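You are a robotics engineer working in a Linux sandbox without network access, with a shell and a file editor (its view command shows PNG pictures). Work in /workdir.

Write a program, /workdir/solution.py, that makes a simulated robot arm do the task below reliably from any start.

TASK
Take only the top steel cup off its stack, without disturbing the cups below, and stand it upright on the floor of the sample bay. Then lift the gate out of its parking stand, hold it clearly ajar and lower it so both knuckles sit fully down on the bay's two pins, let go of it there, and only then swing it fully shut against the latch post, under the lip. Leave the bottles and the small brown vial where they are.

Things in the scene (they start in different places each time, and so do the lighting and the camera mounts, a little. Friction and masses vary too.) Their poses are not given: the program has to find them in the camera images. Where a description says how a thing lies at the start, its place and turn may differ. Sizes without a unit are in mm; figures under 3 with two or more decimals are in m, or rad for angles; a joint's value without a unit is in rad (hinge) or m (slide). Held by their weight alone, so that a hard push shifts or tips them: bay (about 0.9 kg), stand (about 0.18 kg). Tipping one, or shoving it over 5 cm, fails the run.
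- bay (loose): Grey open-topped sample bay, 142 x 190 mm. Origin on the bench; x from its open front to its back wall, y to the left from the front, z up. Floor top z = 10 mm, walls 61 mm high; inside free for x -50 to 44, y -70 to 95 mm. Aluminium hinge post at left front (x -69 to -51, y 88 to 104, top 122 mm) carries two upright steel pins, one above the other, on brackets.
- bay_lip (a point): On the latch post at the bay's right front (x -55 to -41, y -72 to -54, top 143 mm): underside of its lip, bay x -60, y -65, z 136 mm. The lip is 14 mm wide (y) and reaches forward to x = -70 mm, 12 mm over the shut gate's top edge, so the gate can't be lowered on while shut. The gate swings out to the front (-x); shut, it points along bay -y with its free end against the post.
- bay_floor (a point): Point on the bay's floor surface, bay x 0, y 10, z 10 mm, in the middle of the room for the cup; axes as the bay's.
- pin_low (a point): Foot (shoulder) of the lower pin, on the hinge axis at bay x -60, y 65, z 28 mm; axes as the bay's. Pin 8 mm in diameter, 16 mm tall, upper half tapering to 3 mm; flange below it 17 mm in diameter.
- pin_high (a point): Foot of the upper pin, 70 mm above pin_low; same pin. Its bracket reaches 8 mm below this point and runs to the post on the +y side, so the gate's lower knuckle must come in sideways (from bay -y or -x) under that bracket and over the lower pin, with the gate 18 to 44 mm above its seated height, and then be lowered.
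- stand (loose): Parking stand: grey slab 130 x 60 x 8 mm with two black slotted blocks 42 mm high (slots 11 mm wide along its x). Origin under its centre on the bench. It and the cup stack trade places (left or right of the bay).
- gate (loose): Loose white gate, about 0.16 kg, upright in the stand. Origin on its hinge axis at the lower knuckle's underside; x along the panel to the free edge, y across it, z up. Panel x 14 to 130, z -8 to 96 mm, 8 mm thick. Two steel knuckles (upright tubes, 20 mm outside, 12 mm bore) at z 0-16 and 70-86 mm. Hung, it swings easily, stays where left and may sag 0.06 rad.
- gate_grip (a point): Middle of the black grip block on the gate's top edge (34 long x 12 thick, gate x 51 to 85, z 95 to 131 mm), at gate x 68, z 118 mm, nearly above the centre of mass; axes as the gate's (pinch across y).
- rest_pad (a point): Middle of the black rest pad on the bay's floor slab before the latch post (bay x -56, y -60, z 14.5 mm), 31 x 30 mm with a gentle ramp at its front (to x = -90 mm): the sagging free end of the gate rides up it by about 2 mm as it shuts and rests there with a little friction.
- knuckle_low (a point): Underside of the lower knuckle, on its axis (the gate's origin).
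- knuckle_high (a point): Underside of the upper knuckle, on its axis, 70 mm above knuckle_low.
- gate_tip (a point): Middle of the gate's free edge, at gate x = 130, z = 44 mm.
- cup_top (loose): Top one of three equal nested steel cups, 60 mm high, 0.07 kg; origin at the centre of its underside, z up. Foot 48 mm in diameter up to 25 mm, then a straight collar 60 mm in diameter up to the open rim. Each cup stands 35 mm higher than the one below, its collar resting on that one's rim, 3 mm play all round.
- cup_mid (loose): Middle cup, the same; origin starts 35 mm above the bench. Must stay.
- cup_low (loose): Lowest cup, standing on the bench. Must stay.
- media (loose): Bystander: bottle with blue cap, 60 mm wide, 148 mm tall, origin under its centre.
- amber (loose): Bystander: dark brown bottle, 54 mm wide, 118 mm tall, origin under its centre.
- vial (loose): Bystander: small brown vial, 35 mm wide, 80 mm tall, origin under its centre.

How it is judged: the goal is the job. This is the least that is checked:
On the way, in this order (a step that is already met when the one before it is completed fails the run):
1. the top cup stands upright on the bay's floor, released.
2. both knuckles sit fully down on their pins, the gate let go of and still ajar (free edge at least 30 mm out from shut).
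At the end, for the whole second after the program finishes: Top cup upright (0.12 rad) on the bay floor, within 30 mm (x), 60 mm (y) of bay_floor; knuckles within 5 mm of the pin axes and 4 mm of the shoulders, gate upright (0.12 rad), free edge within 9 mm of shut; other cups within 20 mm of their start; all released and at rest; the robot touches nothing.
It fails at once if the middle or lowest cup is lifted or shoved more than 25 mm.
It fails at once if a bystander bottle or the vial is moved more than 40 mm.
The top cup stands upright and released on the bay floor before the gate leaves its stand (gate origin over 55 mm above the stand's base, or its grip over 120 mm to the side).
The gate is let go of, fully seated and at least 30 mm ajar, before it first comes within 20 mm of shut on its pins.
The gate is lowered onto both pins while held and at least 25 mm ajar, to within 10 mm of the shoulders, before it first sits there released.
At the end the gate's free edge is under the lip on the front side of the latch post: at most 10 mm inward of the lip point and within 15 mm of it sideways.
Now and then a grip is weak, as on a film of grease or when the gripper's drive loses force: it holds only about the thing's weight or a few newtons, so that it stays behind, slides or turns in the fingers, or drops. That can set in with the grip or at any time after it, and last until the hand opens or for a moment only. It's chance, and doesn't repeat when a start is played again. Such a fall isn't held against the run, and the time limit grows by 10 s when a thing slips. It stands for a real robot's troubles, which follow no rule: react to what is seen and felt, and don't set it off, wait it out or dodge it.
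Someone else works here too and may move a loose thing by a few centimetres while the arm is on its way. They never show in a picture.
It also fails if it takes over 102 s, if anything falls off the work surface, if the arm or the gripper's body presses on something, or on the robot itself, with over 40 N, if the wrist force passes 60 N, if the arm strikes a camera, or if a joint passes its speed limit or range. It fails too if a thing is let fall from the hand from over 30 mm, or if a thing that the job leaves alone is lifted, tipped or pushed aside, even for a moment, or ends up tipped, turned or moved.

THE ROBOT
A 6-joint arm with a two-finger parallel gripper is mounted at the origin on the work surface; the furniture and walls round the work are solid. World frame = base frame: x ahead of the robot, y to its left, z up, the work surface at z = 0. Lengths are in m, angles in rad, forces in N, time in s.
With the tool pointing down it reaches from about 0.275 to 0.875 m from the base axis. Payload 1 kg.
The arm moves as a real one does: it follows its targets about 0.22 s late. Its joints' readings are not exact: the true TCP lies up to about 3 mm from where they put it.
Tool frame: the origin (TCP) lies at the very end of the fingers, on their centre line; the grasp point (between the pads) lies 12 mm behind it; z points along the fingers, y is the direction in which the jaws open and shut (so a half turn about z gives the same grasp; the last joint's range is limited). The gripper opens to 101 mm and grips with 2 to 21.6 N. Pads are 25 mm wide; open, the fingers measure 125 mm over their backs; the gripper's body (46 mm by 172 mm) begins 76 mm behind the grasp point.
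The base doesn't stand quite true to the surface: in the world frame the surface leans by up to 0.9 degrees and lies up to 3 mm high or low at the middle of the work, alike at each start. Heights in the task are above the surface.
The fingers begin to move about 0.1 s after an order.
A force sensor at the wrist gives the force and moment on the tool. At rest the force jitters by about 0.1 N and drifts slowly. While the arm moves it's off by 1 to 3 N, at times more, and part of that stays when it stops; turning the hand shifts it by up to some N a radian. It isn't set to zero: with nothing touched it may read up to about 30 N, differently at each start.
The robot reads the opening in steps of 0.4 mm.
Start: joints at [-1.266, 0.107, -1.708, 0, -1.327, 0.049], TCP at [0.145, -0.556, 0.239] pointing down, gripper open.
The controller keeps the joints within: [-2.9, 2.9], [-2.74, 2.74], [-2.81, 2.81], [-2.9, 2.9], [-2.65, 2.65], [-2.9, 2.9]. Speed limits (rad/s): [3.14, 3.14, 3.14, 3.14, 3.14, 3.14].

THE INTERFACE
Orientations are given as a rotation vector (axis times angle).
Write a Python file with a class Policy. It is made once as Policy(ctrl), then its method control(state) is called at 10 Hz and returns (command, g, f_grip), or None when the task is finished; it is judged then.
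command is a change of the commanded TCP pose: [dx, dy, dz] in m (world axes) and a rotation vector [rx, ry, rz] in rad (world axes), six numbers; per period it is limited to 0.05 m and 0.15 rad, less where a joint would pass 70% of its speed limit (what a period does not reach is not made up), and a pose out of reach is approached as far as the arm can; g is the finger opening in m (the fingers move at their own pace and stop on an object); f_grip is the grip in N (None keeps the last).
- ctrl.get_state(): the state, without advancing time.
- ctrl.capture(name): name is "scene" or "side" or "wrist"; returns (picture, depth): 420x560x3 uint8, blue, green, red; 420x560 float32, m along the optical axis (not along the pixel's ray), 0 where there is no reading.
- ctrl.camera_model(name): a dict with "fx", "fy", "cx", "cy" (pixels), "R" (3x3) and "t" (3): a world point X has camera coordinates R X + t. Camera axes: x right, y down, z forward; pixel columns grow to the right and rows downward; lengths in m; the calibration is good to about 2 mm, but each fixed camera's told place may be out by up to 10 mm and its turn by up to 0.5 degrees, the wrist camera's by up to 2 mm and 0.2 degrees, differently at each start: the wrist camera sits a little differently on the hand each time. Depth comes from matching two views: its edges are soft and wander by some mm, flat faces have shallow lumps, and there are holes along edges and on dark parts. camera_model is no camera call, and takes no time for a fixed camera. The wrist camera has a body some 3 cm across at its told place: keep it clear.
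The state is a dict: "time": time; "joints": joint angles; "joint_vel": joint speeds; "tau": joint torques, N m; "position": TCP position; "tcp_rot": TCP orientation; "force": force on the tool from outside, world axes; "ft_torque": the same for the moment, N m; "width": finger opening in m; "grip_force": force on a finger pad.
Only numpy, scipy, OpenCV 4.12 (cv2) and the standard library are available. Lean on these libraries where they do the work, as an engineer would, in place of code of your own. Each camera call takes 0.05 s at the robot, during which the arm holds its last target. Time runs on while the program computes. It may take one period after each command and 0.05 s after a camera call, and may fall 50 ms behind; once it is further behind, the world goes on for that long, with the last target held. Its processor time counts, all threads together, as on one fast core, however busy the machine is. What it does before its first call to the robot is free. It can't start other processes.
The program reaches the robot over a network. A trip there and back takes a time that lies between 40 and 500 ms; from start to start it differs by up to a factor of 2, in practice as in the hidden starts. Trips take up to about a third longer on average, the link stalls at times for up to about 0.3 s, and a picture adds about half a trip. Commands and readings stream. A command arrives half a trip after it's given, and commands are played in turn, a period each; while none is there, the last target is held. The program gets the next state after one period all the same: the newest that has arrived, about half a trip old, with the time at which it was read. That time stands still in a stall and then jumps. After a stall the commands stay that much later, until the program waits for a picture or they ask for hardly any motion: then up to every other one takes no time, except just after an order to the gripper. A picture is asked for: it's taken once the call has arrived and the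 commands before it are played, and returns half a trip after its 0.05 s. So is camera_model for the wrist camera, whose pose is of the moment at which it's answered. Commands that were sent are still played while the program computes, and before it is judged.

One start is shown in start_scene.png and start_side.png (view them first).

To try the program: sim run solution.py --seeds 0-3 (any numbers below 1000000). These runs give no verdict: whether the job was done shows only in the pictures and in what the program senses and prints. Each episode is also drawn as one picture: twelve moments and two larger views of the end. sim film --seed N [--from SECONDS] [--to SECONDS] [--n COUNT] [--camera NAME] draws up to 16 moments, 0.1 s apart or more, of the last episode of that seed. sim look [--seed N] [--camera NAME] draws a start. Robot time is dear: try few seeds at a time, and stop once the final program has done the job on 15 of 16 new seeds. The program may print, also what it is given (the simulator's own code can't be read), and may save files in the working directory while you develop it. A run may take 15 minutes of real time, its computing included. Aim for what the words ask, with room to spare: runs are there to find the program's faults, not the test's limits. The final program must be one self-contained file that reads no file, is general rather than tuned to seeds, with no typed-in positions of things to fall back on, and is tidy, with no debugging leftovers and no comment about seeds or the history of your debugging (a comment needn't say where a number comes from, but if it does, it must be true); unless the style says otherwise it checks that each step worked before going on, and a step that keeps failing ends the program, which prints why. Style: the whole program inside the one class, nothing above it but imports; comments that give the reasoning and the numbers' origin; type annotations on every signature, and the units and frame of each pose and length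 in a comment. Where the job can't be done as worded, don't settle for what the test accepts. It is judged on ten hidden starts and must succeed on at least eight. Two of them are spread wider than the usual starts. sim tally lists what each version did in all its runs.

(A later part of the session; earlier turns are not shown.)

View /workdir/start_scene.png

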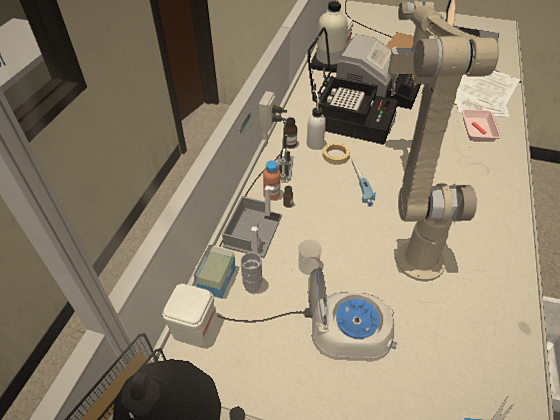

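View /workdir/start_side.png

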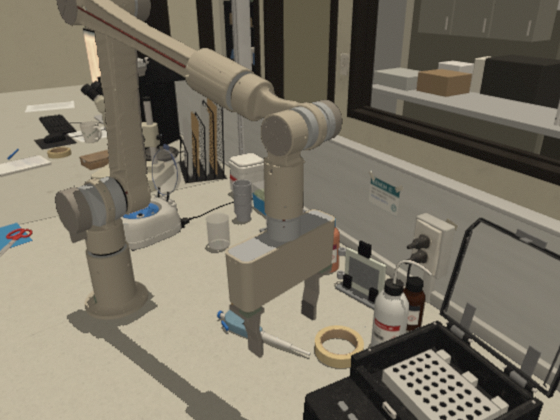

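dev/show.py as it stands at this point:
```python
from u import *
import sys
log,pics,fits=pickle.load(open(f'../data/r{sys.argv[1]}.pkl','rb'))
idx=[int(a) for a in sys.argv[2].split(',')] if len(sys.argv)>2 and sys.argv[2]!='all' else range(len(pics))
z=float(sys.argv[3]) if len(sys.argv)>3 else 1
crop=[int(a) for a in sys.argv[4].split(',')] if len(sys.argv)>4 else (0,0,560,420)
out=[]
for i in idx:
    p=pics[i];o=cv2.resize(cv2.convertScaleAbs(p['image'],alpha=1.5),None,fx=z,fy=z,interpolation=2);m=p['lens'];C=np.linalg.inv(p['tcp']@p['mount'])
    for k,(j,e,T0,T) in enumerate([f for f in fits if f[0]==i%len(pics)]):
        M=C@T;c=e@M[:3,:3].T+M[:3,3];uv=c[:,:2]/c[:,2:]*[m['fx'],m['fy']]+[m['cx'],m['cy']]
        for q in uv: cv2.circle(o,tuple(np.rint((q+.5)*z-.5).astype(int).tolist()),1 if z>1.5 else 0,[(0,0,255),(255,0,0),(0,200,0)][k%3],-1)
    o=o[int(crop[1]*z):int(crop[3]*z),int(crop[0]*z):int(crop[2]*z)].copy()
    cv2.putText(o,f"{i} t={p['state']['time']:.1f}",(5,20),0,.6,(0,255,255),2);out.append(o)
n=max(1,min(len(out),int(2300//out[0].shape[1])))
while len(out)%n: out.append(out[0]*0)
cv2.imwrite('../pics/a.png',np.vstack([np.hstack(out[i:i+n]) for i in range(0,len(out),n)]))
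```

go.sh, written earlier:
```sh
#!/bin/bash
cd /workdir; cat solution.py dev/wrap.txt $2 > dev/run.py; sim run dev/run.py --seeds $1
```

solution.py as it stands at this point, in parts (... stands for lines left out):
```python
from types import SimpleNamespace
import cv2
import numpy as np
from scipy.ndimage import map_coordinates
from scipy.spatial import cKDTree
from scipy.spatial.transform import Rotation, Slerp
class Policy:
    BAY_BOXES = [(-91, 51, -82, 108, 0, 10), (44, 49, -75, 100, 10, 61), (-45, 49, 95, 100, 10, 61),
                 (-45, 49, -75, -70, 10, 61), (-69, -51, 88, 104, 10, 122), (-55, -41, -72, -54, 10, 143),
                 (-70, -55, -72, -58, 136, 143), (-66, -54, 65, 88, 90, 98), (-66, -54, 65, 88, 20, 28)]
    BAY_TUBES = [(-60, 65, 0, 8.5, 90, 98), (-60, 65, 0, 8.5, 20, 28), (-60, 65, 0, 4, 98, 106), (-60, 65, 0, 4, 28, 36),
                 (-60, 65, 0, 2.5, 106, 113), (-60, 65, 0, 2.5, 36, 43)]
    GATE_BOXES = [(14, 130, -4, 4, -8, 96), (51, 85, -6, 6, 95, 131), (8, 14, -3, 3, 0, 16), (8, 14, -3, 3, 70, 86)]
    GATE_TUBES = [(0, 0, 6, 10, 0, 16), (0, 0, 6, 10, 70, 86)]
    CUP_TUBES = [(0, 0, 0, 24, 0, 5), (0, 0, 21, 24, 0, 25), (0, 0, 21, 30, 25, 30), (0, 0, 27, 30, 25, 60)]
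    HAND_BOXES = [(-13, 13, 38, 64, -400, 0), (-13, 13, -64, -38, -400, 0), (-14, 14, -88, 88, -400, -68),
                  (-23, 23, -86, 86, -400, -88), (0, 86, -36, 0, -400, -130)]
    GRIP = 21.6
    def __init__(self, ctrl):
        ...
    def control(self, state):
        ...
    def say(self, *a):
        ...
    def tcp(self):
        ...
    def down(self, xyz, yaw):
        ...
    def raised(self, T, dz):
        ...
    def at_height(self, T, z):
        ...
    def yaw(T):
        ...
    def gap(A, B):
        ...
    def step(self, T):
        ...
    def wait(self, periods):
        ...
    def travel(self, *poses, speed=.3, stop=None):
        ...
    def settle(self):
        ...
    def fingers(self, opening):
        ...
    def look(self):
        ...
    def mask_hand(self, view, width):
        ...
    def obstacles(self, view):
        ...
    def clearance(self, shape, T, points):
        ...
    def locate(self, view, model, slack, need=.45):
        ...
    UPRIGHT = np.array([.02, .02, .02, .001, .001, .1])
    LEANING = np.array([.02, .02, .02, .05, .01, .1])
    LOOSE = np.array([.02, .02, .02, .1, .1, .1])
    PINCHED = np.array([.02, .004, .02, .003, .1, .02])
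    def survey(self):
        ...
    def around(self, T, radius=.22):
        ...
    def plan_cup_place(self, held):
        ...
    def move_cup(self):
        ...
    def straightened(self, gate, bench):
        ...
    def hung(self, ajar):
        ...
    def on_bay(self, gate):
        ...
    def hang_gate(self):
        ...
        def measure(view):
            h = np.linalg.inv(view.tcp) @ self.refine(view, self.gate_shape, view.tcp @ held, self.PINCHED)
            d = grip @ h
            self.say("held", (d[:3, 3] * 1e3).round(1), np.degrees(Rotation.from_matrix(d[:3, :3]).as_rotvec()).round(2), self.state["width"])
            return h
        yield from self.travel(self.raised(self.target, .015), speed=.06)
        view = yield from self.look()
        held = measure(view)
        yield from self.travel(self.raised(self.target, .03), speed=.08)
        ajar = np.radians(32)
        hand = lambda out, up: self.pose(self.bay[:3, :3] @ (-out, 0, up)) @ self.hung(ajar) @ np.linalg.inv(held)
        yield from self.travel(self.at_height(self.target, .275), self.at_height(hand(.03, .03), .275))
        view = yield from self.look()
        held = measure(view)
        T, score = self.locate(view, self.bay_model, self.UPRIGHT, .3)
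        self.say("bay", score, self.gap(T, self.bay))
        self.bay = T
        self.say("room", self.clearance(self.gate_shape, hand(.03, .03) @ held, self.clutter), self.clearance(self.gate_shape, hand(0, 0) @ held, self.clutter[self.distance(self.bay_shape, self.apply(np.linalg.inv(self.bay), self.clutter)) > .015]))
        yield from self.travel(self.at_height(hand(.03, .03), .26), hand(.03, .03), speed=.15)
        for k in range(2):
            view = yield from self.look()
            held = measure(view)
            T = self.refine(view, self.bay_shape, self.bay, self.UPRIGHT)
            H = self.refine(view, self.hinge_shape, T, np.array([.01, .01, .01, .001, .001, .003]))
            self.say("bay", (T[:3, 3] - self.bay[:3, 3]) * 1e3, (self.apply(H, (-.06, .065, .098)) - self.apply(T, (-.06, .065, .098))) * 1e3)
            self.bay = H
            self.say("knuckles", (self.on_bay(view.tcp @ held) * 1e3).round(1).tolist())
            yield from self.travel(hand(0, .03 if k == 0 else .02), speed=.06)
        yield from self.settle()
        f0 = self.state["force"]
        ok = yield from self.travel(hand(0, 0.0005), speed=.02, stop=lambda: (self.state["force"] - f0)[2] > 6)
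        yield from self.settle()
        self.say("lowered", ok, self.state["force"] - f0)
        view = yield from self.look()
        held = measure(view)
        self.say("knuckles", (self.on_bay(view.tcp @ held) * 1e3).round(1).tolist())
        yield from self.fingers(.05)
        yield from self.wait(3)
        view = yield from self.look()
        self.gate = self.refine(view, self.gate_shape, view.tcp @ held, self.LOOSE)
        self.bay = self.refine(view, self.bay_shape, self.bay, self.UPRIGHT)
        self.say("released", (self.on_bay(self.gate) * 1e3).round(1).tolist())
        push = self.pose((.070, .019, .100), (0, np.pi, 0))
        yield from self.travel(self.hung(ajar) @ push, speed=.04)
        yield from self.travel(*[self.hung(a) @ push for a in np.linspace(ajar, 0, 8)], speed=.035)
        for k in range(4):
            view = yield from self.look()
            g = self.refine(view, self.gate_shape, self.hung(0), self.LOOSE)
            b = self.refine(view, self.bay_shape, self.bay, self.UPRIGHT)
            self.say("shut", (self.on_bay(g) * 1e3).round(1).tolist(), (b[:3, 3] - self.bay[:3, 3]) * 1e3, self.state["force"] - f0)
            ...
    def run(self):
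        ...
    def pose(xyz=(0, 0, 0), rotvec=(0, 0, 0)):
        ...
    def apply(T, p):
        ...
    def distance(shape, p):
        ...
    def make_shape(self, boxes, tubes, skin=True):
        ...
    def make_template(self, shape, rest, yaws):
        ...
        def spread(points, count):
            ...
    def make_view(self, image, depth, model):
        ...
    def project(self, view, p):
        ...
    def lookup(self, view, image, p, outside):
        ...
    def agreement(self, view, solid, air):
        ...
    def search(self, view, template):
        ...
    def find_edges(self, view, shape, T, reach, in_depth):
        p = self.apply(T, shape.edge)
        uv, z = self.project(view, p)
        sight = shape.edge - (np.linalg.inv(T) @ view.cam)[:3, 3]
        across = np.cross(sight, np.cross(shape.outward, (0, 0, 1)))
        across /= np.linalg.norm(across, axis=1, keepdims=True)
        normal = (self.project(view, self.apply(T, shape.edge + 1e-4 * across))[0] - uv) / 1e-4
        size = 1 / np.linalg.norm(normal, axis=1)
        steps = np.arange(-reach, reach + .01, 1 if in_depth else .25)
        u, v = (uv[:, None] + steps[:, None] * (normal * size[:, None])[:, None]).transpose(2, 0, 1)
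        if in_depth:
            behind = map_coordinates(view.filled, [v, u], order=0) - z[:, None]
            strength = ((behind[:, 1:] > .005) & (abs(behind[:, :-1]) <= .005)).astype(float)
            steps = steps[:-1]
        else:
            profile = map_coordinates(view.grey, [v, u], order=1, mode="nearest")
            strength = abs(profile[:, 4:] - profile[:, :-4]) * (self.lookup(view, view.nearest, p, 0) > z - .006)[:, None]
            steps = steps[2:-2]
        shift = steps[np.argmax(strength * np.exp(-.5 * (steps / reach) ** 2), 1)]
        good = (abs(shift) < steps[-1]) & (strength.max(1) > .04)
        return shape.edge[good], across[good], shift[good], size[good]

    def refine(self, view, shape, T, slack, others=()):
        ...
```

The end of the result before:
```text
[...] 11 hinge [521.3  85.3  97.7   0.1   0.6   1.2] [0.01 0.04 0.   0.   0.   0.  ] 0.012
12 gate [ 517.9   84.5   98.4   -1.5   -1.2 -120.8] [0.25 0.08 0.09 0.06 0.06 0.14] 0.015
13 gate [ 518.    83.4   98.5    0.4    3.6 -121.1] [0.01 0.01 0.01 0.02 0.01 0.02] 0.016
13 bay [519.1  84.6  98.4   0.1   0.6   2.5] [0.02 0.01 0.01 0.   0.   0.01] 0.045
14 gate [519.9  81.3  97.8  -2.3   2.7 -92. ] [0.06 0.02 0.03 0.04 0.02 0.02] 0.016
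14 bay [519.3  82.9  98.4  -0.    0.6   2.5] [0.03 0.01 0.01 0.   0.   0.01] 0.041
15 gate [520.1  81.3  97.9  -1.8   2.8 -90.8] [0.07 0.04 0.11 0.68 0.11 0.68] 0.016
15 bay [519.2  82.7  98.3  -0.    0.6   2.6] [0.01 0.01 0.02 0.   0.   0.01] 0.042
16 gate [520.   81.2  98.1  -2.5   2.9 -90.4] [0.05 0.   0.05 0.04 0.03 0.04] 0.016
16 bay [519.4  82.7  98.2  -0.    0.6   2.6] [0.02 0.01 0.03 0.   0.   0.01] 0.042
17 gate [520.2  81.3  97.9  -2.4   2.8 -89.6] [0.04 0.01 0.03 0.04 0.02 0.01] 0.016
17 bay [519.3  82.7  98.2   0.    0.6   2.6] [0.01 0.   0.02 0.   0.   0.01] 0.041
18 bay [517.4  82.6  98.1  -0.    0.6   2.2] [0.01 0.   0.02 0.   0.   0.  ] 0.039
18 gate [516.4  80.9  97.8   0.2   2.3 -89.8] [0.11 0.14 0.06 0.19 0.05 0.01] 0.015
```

```bash
cd /workdir; sed -i 's/across = np.cross(sight, np.cross(shape.outward, (0, 0, 1)))/across = np.cross(np.cross(shape.outward, (0, 0, 1)), sight)/' solution.py; cd dev;  OMP_NUM_THREADS=1 python3 a8.py;python3 show.py tmp 7,9,10,13,14,16,17,18 3.2 230,60,400,380
```

View /workdir/pics/a.png

```text
4 cup [ 466.6 -330.7   82.5    0.4   -0.2  149.9] [0.03 0.11 0.01 0.12 0.17 1.59] 0.028
5 bay [524.4  83.8  97.8  -0.2   0.3   1.3] [0.02 0.   0.02 0.   0.   0.01] 0.04
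5 cup [577.2  32.8 174.2   0.5   0.2  71.5] [0.01 0.07 0.02 0.05 0.05 0.92] 0.029
6 cup [582.   28.4   9.3   0.6   1.   50.1] [0.06 0.2  0.03 0.1  0.19 0.92] 0.022
7 gate [425.8 389.7  87.2   0.3   0.  -89.8] [0.01 0.05 0.04 0.02 0.04 0.01] 0.017
8 gate [420.  390.2 102.3  -0.4   0.  -92.3] [0.   0.01 0.02 0.   0.02 0.01] 0.016
9 gate [ 496.4   83.1  244.2    0.1   -0.1 -122. ] [0.01 0.01 0.01 0.01 0.01 0.01] 0.015
9 bay [520.3  85.3  98.2  -0.    0.5   1.4] [0.01 0.01 0.02 0.   0.   0.01] 0.043
10 gate [ 491.4   84.   128.1   -0.2   -1.  -121.2] [0.01 0.01 0.01 0.02 0.01 0.  ] 0.015
10 bay [520.9  86.2  97.5   0.    0.5   1.3] [0.01 0.   0.01 0.   0.   0.01] 0.04
10 hinge [520.9  86.   97.1   0.1   0.6   1.4] [0.01 0.01 0.   0.   0.   0.  ] 0.012
11 gate [ 518.2   85.2  127.3   -0.2   -0.2 -120.6] [0.   0.01 0.03 0.   0.03 0.01] 0.015
11 bay [521.4  85.7  98.    0.1   0.5   1.3] [0.01 0.   0.02 0.   0.   0.  ] 0.044
11 hinge [521.3  85.4  97.7   0.1   0.6   1.2] [0.01 0.   0.   0.   0.   0.  ] 0.013
12 gate [ 518.    84.5   98.4   -1.4   -1.2 -120.9] [0.01 0.02 0.05 0.01 0.06 0.01] 0.016
13 gate [ 518.    83.4   98.5    0.4    3.6 -121.1] [0.01 0.   0.02 0.01 0.01 0.  ] 0.017
13 bay [519.   84.6  98.4   0.1   0.6   2.5] [0.03 0.01 0.01 0.   0.   0.02] 0.04
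14 gate [520.3  81.3  97.3  -1.9   2.3 -92.1] [0.01 0.01 0.07 0.01 0.05 0.  ] 0.015
14 bay [519.2  82.9  98.4  -0.    0.6   2.5] [0.03 0.01 0.01 0.   0.   0.01] 0.038
15 gate [520.3  81.3  97.6  -2.1   2.7 -91.3] [0.   0.   0.03 0.01 0.01 0.  ] 0.015
15 bay [519.2  82.7  98.3  -0.    0.6   2.6] [0.01 0.01 0.02 0.   0.   0.01] 0.037
16 gate [520.3  81.3  98.1  -2.4   2.9 -90.5] [0.01 0.01 0.06 0.   0.03 0.  ] 0.015
16 bay [519.3  82.7  98.2  -0.    0.6   2.6] [0.02 0.01 0.03 0.   0.   0.01] 0.038
17 gate [520.3  81.2  97.8  -2.4   2.8 -89.7] [0.01 0.01 0.04 0.02 0.04 0.01] 0.015
17 bay [519.3  82.7  98.2  -0.    0.6   2.6] [0.01 0.   0.02 0.   0.   0.01] 0.038
18 bay [517.4  82.6  98.1  -0.    0.6   2.2] [0.01 0.   0.02 0.   0.   0.  ] 0.037
18 gate [516.3  80.8  97.7   0.1   2.3 -89.7] [0.01 0.   0.   0.01 0.   0.  ] 0.015
```

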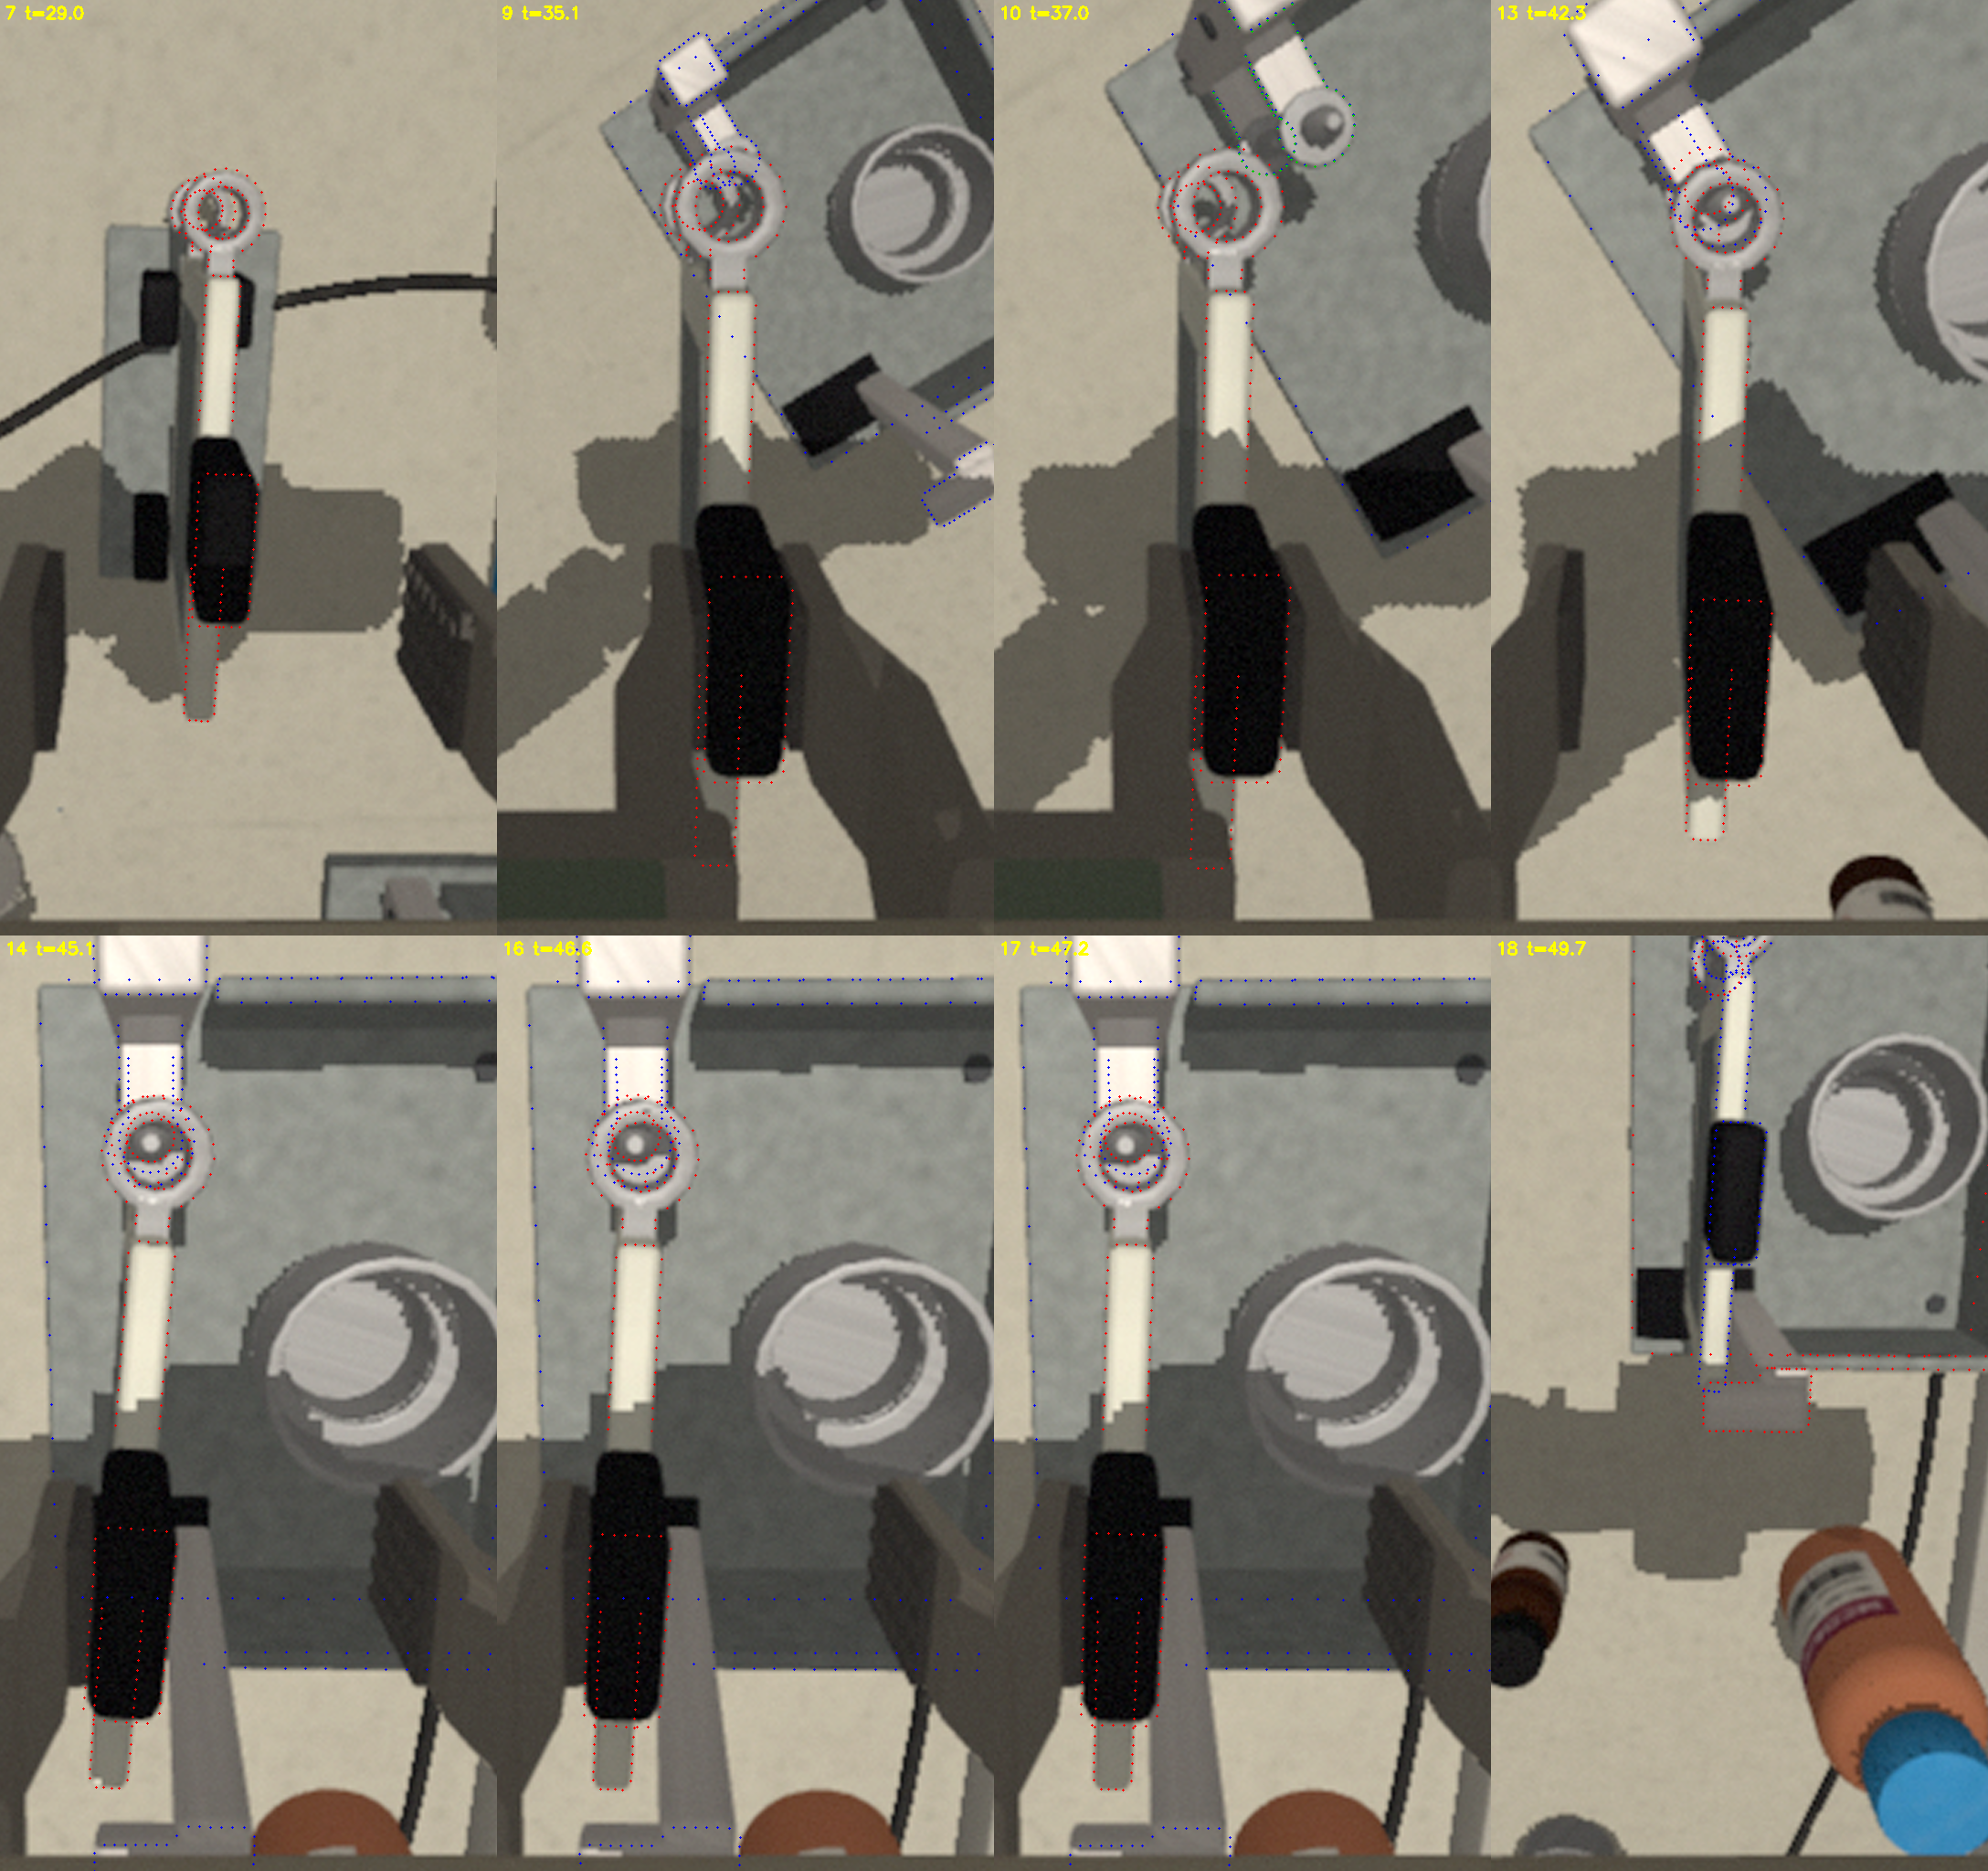

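```bash
cd /workdir; python3 - <<'E'
s=open('solution.py').read()
s=s.replace('''            T = self.refine(view, self.bay_shape, self.bay, self.UPRIGHT)
            H = self.refine(view, self.hinge_shape, T, np.array([.01, .01, .01, .001, .001, .003]))
            self.say("bay", (T[:3, 3] - self.bay[:3, 3]) * 1e3, (self.apply(H, (-.06, .065, .098)) - self.apply(T, (-.06, .065, .098))) * 1e3)
            self.bay = H
''','''            T = self.refine(view, self.bay_shape, self.bay, self.UPRIGHT, [(self.gate_shape, view.tcp @ held)])
            self.say("bay", (T[:3, 3] - self.bay[:3, 3]) * 1e3)
            self.bay = T
''')
s=s.replace('''            self.say("shut", (self.on_bay(g) * 1e3).round(1).tolist(), (b[:3, 3] - self.bay[:3, 3]) * 1e3, self.state["force"] - f0)''','''            d = (b[:3, 3] - self.bay[:3, 3]) * 1e3
            self.bay = b
            self.say("shut", (self.on_bay(g) * 1e3).round(1).tolist(), d, self.state["force"] - f0, self.state["ft_torque"], self.state["grip_force"])''')
s=s.replace('''            self.say("held", (d[:3, 3] * 1e3).round(1)''','''            self.say("held", self.state["grip_force"], (d[:3, 3] * 1e3).round(1)''')
open('solution.py','w').write(s)
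E
dev/go.sh 1-6
```

```text
seed 1: ran (19.27 s, 0.59 s of it while the program computed)
  peaks (forces smoothed over 0.04 s; joint_speed as a share of its limit): {'wrist_N': 1.7, 'joint_speed': 0.26}
  printed:
    8.8 {'bay': (0.77, array([ 0.545, -0.035,  0.002]), 0.17), 'cup': (0.81, array([ 0.459, -0.259,  0.07 ]), 2.96), 'gate': (0.74, array([0.444, 0.317, 0.018]), -1.5)} 0.652714416384697
    8.8 cup plan 0.0157980352459322 (-0.003, 0.01, 0.01) 0.25207770027767007 0.08660004316766279 0.04
    12.1 cup 0.8125 0.0010619575483439819
    14.1 gripped 0.060371999999999995 21.599380601564917
    15.1 held [-0.0002 -0.0002  0.0364] [ 0.0009 -0.0031  0.0364] [-0.0106  0.0078 -0.9999] 0.060371999999999995
    Traceback (most recent call last):
      File "/workdir/dev/run.py", line 553, in control
        r = super().control(state)
      File "/workdir/dev/run.py", line 43, in control
        return next(self.script, None)
      File "/workdir/dev/run.py", line 349, in run
        yield from self.move_cup()
      File "/workdir/dev/run.py", line 232, in move_cup
        self.say("bay", score, self.gap(T, self.bay))
                               ~~~~~~~~^^^^^^^^^^^^^
      File "/workdir/dev/run.py", line 69, in gap
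        return float(np.linalg.norm(A[:3, 3] - B[:3, 3]))
                                    ~^^^^^^^
    TypeError: 'NoneType' object is not subscriptable
    
    log 2637150
seed 2: ran (17.68 s, 0.57 s of it while the program computed)
  peaks (forces smoothed over 0.04 s; joint_speed as a share of its limit): {'wrist_N': 1.52, 'joint_speed': 0.21}
  printed:
    8.7 {'bay': (0.84, array([ 0.563, -0.012, -0.001]), -0.14), 'gate': (0.73, array([ 0.466, -0.224,  0.013]), -1.82), 'cup': (0.88, array([0.474, 0.312, 0.07 ]), -0.19)} 0.6530613780021668
    8.7 cup plan 0.010229349157352838 (-0.008, 0.01, 0.01) -0.0008236909376023791 -0.01834984105919224 0.04
    10.6 cup 0.8958333333333334 0.000547036913293374
    12.5 gripped 0.058823999999999994 21.59913495182991
    13.4 held [-0.0001  0.      0.0363] [ 0.0008 -0.001   0.036 ] [-0.0091  0.0001 -1.    ] 0.058823999999999994
    Traceback (most recent call last):
      File "/workdir/dev/run.py", line 553, in control
        r = super().control(state)
      File "/workdir/dev/run.py", line 43, in control
        return next(self.script, None)
      File "/workdir/dev/run.py", line 349, in run
        yield from self.move_cup()
      File "/workdir/dev/run.py", line 232, in move_cup
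        self.say("bay", score, self.gap(T, self.bay))
                               ~~~~~~~~^^^^^^^^^^^^^
      File "/workdir/dev/run.py", line 69, in gap
        return float(np.linalg.norm(A[:3, 3] - B[:3, 3]))
                                    ~^^^^^^^
    TypeError: 'NoneType' object is not subscriptable
    
    log 2636961
seed 3: ran (46.96 s, 1.51 s of it while the program computed)
  peaks (forces smoothed over 0.04 s; joint_speed as a share of its limit): {'wrist_N': 2.94, 'joint_speed': 0.58}; upsets: ['bay was moved 25 mm at 5.7 s']
  printed:
    8.7 {'bay': (0.73, array([0.536, 0.003, 0.002]), 0.05), 'gate': (0.88, array([ 0.435, -0.198,  0.016]), -1.63), 'cup': (0.83, array([0.434, 0.312, 0.072]), -2.43)} 0.6541578024625778
    8.7 cup plan -0.0010799357326625157 (-0.008, 0.01, 0.01) 0.3238329748828562 0.17363464382739446 0.04
    10.6 cup 0.8541666666666666 0.001106613147093143
    12.6 gripped 0.060371999999999995 21.598541449102413
    13.7 held [-0.0002  0.0001  0.0364] [ 0.0006 -0.0016  0.0362] [-0.0103  0.0078 -0.9999] 0.060371999999999995
    16.7 bay 0.6041666666666667 0.001532733460000511
    16.7 held [ 0.0007 -0.0017  0.0361] [-0.0112  0.0086 -0.9999] 0.060371999999999995
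    16.7 place 0.00018747575995571253 (-0.003, 0.01, 0.01) 0.321703840884574
    21.6 placed 0.9375 [-0.0044  0.0092  0.0092]
    24.6 gate 0.6875 0.001272805700849968 [-0.0057  0.0042  1.    ]
    26.6 gripped 0.011996999999999999 21.584690809249878
    27.6 held 21.584276854991913 [-0.1 -1.3  0.1] [-0.05 -0.07 -0.45] 0.011996999999999999
    30.7 held 21.583440899848938 [-0.3 -1.5  0.2] [-0.05  0.06 -0.38] 0.011996999999999999
    30.7 bay 0.6875 0.0027863315835947935
    30.7 room 0.027109656306775587 0.010735382955971155
    32.6 held 21.583821773529053 [-0.4 -1.5  0.3] [-0.19  0.02 -0.62] 0.011996999999999999
    32.6 bay [ 0.5094  0.6763 -0.7627]
    32.6 knuckles [[-30.6, -1.2, 31.4], [-30.4, -1.2, 31.4], [-99.0, 18.4, 31.5]]
    34.0 held 21.58420979976654 [ 0.2 -1.6  0.1] [-0.19 -0.16 -0.4 ] 0.011996999999999999
    34.0 bay [ 0.7383 -0.2764  0.4296]
    34.0 knuckles [[-1.1, 0.1, 29.5], [-0.9, 0.3, 29.5], [-69.9, 20.0, 29.9]]
    36.2 lowered True [-0.2272  0.5633  0.0315]
    36.7 held 21.584276854991913 [ 0.5 -1.6 -0. ] [-0.2  -0.24 -0.62] 0.011996999999999999
    36.7 knuckles [[-0.1, -0.3, 0.4], [0.0, -0.2, 0.4], [-69.3, 19.8, 0.6]]
    38.0 released [[3.0, 2.3, 0.2], [-0.1, -0.9, 0.0], [-64.9, 18.6, -8.0]]
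    40.8 shut [[4.6, 2.2, -0.7], [2.1, -0.7, -0.8], [2.5, 0.5, -6.2]] [ 0.0134 -1.695   0.1158] [-0.2803 -1.066   2.0774] [-0.0307  0.0202 -0.0033] 0.09667225271641655
    41.6 shut [[7.1, 2.1, 0.0], [2.5, -1.2, -0.2], [8.4, 0.2, -6.0]] [ 0.0013 -0.2224 -0.144 ] [ 0.0191 -1.1515  1.8914] [-0.0541  0.0167 -0.0125] 0.10113319382071495
    42.3 shut [[0.1, 2.0, -0.4], [1.1, -1.4, -0.5], [0.2, -0.0, -6.8]] [-0.05    0.0294  0.0034] [-0.0577 -1.6516  1.9703] [-0.0541  0.0235 -0.0122] 0.10340438224375248
    43.0 shut [[-0.1, 1.9, -0.8], [1.3, -1.2, -0.9], [0.3, 0.1, -6.7]] [-0.136   0.1041 -0.0173] [-0.4737 -1.2623  1.8006] [-0.0612  0.1034 -0.0057] 0.30907586216926575
    45.5 end [[0.6, 0.9, -0.9], [-0.7, -1.7, -1.0], [-1.3, -0.6, -5.8]]
    log 2639772
seed 4: ran (19.85 s, 0.62 s of it while the program computed)
  peaks (forces smoothed over 0.04 s; joint_speed as a share of its limit): {'wrist_N': 1.58, 'joint_speed': 0.26}
  printed:
    8.8 {'bay': (0.77, array([ 0.544,  0.013, -0.001]), -0.09), 'cup': (0.81, array([ 0.426, -0.299,  0.067]), -1.74), 'gate': (0.9, array([0.391, 0.358, 0.016]), -1.67)} 0.6546109616756439
    8.8 cup plan 0.015574320082655304 (-0.003, 0.01, 0.01) 0.043314013862347664 -0.011621033440458506 0.04
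    12.2 cup 0.8541666666666666 0.0007676712443780302
    14.2 gripped 0.059985 21.598525339218213
    15.3 held [-0.0002 -0.0001  0.0364] [ 0.001  -0.0014  0.0361] [-0.0083  0.0032 -1.    ] 0.058436999999999996
    Traceback (most recent call last):
      File "/workdir/dev/run.py", line 553, in control
        r = super().control(state)
      File "/workdir/dev/run.py", line 43, in control
        return next(self.script, None)
      File "/workdir/dev/run.py", line 349, in run
        yield from self.move_cup()
      File "/workdir/dev/run.py", line 232, in move_cup
        self.say("bay", score, self.gap(T, self.bay))
                               ~~~~~~~~^^^^^^^^^^^^^
      File "/workdir/dev/run.py", line 69, in gap
        return float(np.linalg.norm(A[:3, 3] - B[:3, 3]))
                                    ~^^^^^^^
    TypeError: 'NoneType' object is not subscriptable
    
    log 2637651
seed 5: ran (47.14 s, 1.57 s of it while the program computed)
  peaks (forces smoothed over 0.04 s; joint_speed as a share of its limit): {'wrist_N': 5.94, 'joint_speed': 0.53}
  printed:
    8.6 {'bay': (0.79, array([ 0.524,  0.03 , -0.002]), -0.03), 'gate': (0.81, array([ 0.42 , -0.182,  0.012]), -1.44), 'cup': (0.9, array([0.477, 0.319, 0.069]), -0.52)} 0.656124296784401
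    8.6 cup plan 0.015702968493477094 (-0.003, 0.01, 0.01) 0.07715734896421449 -0.010809646152249996 0.04
    10.6 cup 0.8541666666666666 0.0008069414381875374
    12.4 gripped 0.059985 21.600705304445
    13.5 held [-0.0001  0.      0.0363] [ 0.0006 -0.001   0.0357] [-0.0117  0.0048 -0.9999] 0.059985
    16.2 bay 0.33333333333333337 0.0015544973051549733
    16.2 held [ 0.0006 -0.0007  0.0357] [-0.0077  0.     -1.    ] 0.059985
    16.2 place 0.015760424234399606 (-0.003, 0.01, 0.01) 0.0751519511403138
    21.1 placed 0.9166666666666666 [-0.0037  0.0091  0.0092]
    24.4 gate 0.6041666666666666 0.0024530990259458135 [-0.0009  0.0031  1.    ]
    26.4 gripped 0.011996999999999999 21.561347544193268
    27.4 held 21.562145948410034 [-0.6 -0.5  0.3] [ 0.25  0.09 -0.11] 0.011996999999999999
    30.7 held 21.562137007713318 [-0.3 -0.4  0.2] [ 0.31 -0.05 -0.07] 0.011996999999999999
    30.7 bay 0.6875 0.0029928679637368106
    30.7 room 0.02607406602420023 0.04
    32.6 held 21.561910808086395 [-0.3 -0.4  0.3] [ 0.35  0.01 -0.03] 0.011996999999999999
    32.6 bay [ 0.4246  0.6974 -0.1646]
    32.6 knuckles [[-30.1, -0.8, 30.9], [-30.1, -0.9, 30.9], [-98.8, 18.8, 30.8]]
    34.1 held 21.56125098466873 [-0.8 -0.   0.4] [ 0.4   0.17 -0.18] 0.011996999999999999
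    34.1 bay [ 0.7353 -0.4903  0.2977]
    34.1 knuckles [[-0.4, 0.7, 29.9], [-0.5, 0.5, 29.9], [-69.6, 20.4, 29.4]]
    36.2 lowered True [0.3665 0.4294 0.0575]
    36.6 held 21.562222838401794 [ 0.1  0.1 -0.4] [ 0.44 -0.5  -0.23] 0.011996999999999999
    36.6 knuckles [[-0.3, -0.9, -0.2], [0.0, -0.2, -0.2], [-69.1, 19.4, 1.4]]
    38.0 released [[3.3, 0.9, 0.3], [-0.2, -2.0, 0.2], [-66.7, 18.4, -7.7]]
    40.8 shut [[0.8, 1.3, -0.3], [0.9, -1.9, -0.4], [0.1, -0.6, -6.3]] [-0.8422 -1.1395  0.0772] [ 1.5695 -0.3806  2.3937] [-0.9632 -0.2115  0.6314] 0.12031663209199905
    41.5 shut [[0.8, 0.9, -0.6], [0.9, -2.1, -0.6], [2.8, -0.8, -6.1]] [ 0.0154  0.134  -0.0979] [ 1.8121 -0.412   2.8343] [-1.0022 -0.1899  0.6404] 0.13580847065895796
    42.1 shut [[-1.8, 1.2, -0.6], [0.5, -1.8, -0.7], [-1.0, -0.6, -6.1]] [-0.1698 -0.2277 -0.0316] [ 0.5134 -0.7105  3.5819] [-1.0207  0.0214  0.6431] 0.6337524019181728
    43.2 shut [[-1.6, 1.2, -0.5], [0.7, -1.8, -0.6], [-1.2, -0.5, -6.1]] [ 2.1905  0.3444 -0.0541] [-1.9486 -0.4099  4.8888] [-0.9577  0.5009  0.6272] 1.7825600132346153
    45.7 end [[0.2, 1.0, -0.7], [-0.6, -1.7, -0.8], [-1.4, -0.6, -5.9]]
    log 2641919
seed 6: ran (19.64 s, 0.52 s of it while the program computed)
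  peaks (forces smoothed over 0.04 s; joint_speed as a share of its limit): {'wrist_N': 1.83, 'joint_speed': 0.26}
  printed:
    8.8 {'bay': (0.85, array([0.542, 0.024, 0.001]), -0.03), 'cup': (0.85, array([ 0.483, -0.263,  0.07 ]), -1.93), 'gate': (0.69, array([0.437, 0.405, 0.019]), -1.5)} 0.6541102170944214
    8.8 cup plan 0.015851415772205252 (-0.003, 0.01, 0.01) 0.06319649763882432 0.10186878418237877 0.038170564000381574
    12.2 cup 0.8958333333333334 0.0016919261055263035
    14.2 gripped 0.05921099999999999 21.597382784821093
    15.3 held [-0.0002 -0.0002  0.0364] [ 0.0006 -0.0011  0.036 ] [-0.0035  0.0091 -1.    ] 0.05921099999999999
    Traceback (most recent call last):
      File "/workdir/dev/run.py", line 553, in control
        r = super().control(state)
      File "/workdir/dev/run.py", line 43, in control
        return next(self.script, None)
      File "/workdir/dev/run.py", line 349, in run
        yield from self.move_cup()
      File "/workdir/dev/run.py", line 232, in move_cup
        self.say("bay", score, self.gap(T, self.bay))
                               ~~~~~~~~^^^^^^^^^^^^^
      File "/workdir/dev/run.py", line 69, in gap
        return float(np.linalg.norm(A[:3, 3] - B[:3, 3]))
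                                    ~^^^^^^^
    TypeError: 'NoneType' object is not subscriptable
    
    log 2639245
seed 1 drawn, picture: /workdir/pics/film_11_1.png
seed 2 drawn, picture: /workdir/pics/film_11_2.png
seed 3 drawn, picture: /workdir/pics/film_11_3.png
seed 4 drawn, picture: /workdir/pics/film_11_4.png
seed 5 drawn, picture: /workdir/pics/film_11_5.png
seed 6 drawn, picture: /workdir/pics/film_11_6.png
6 run
```

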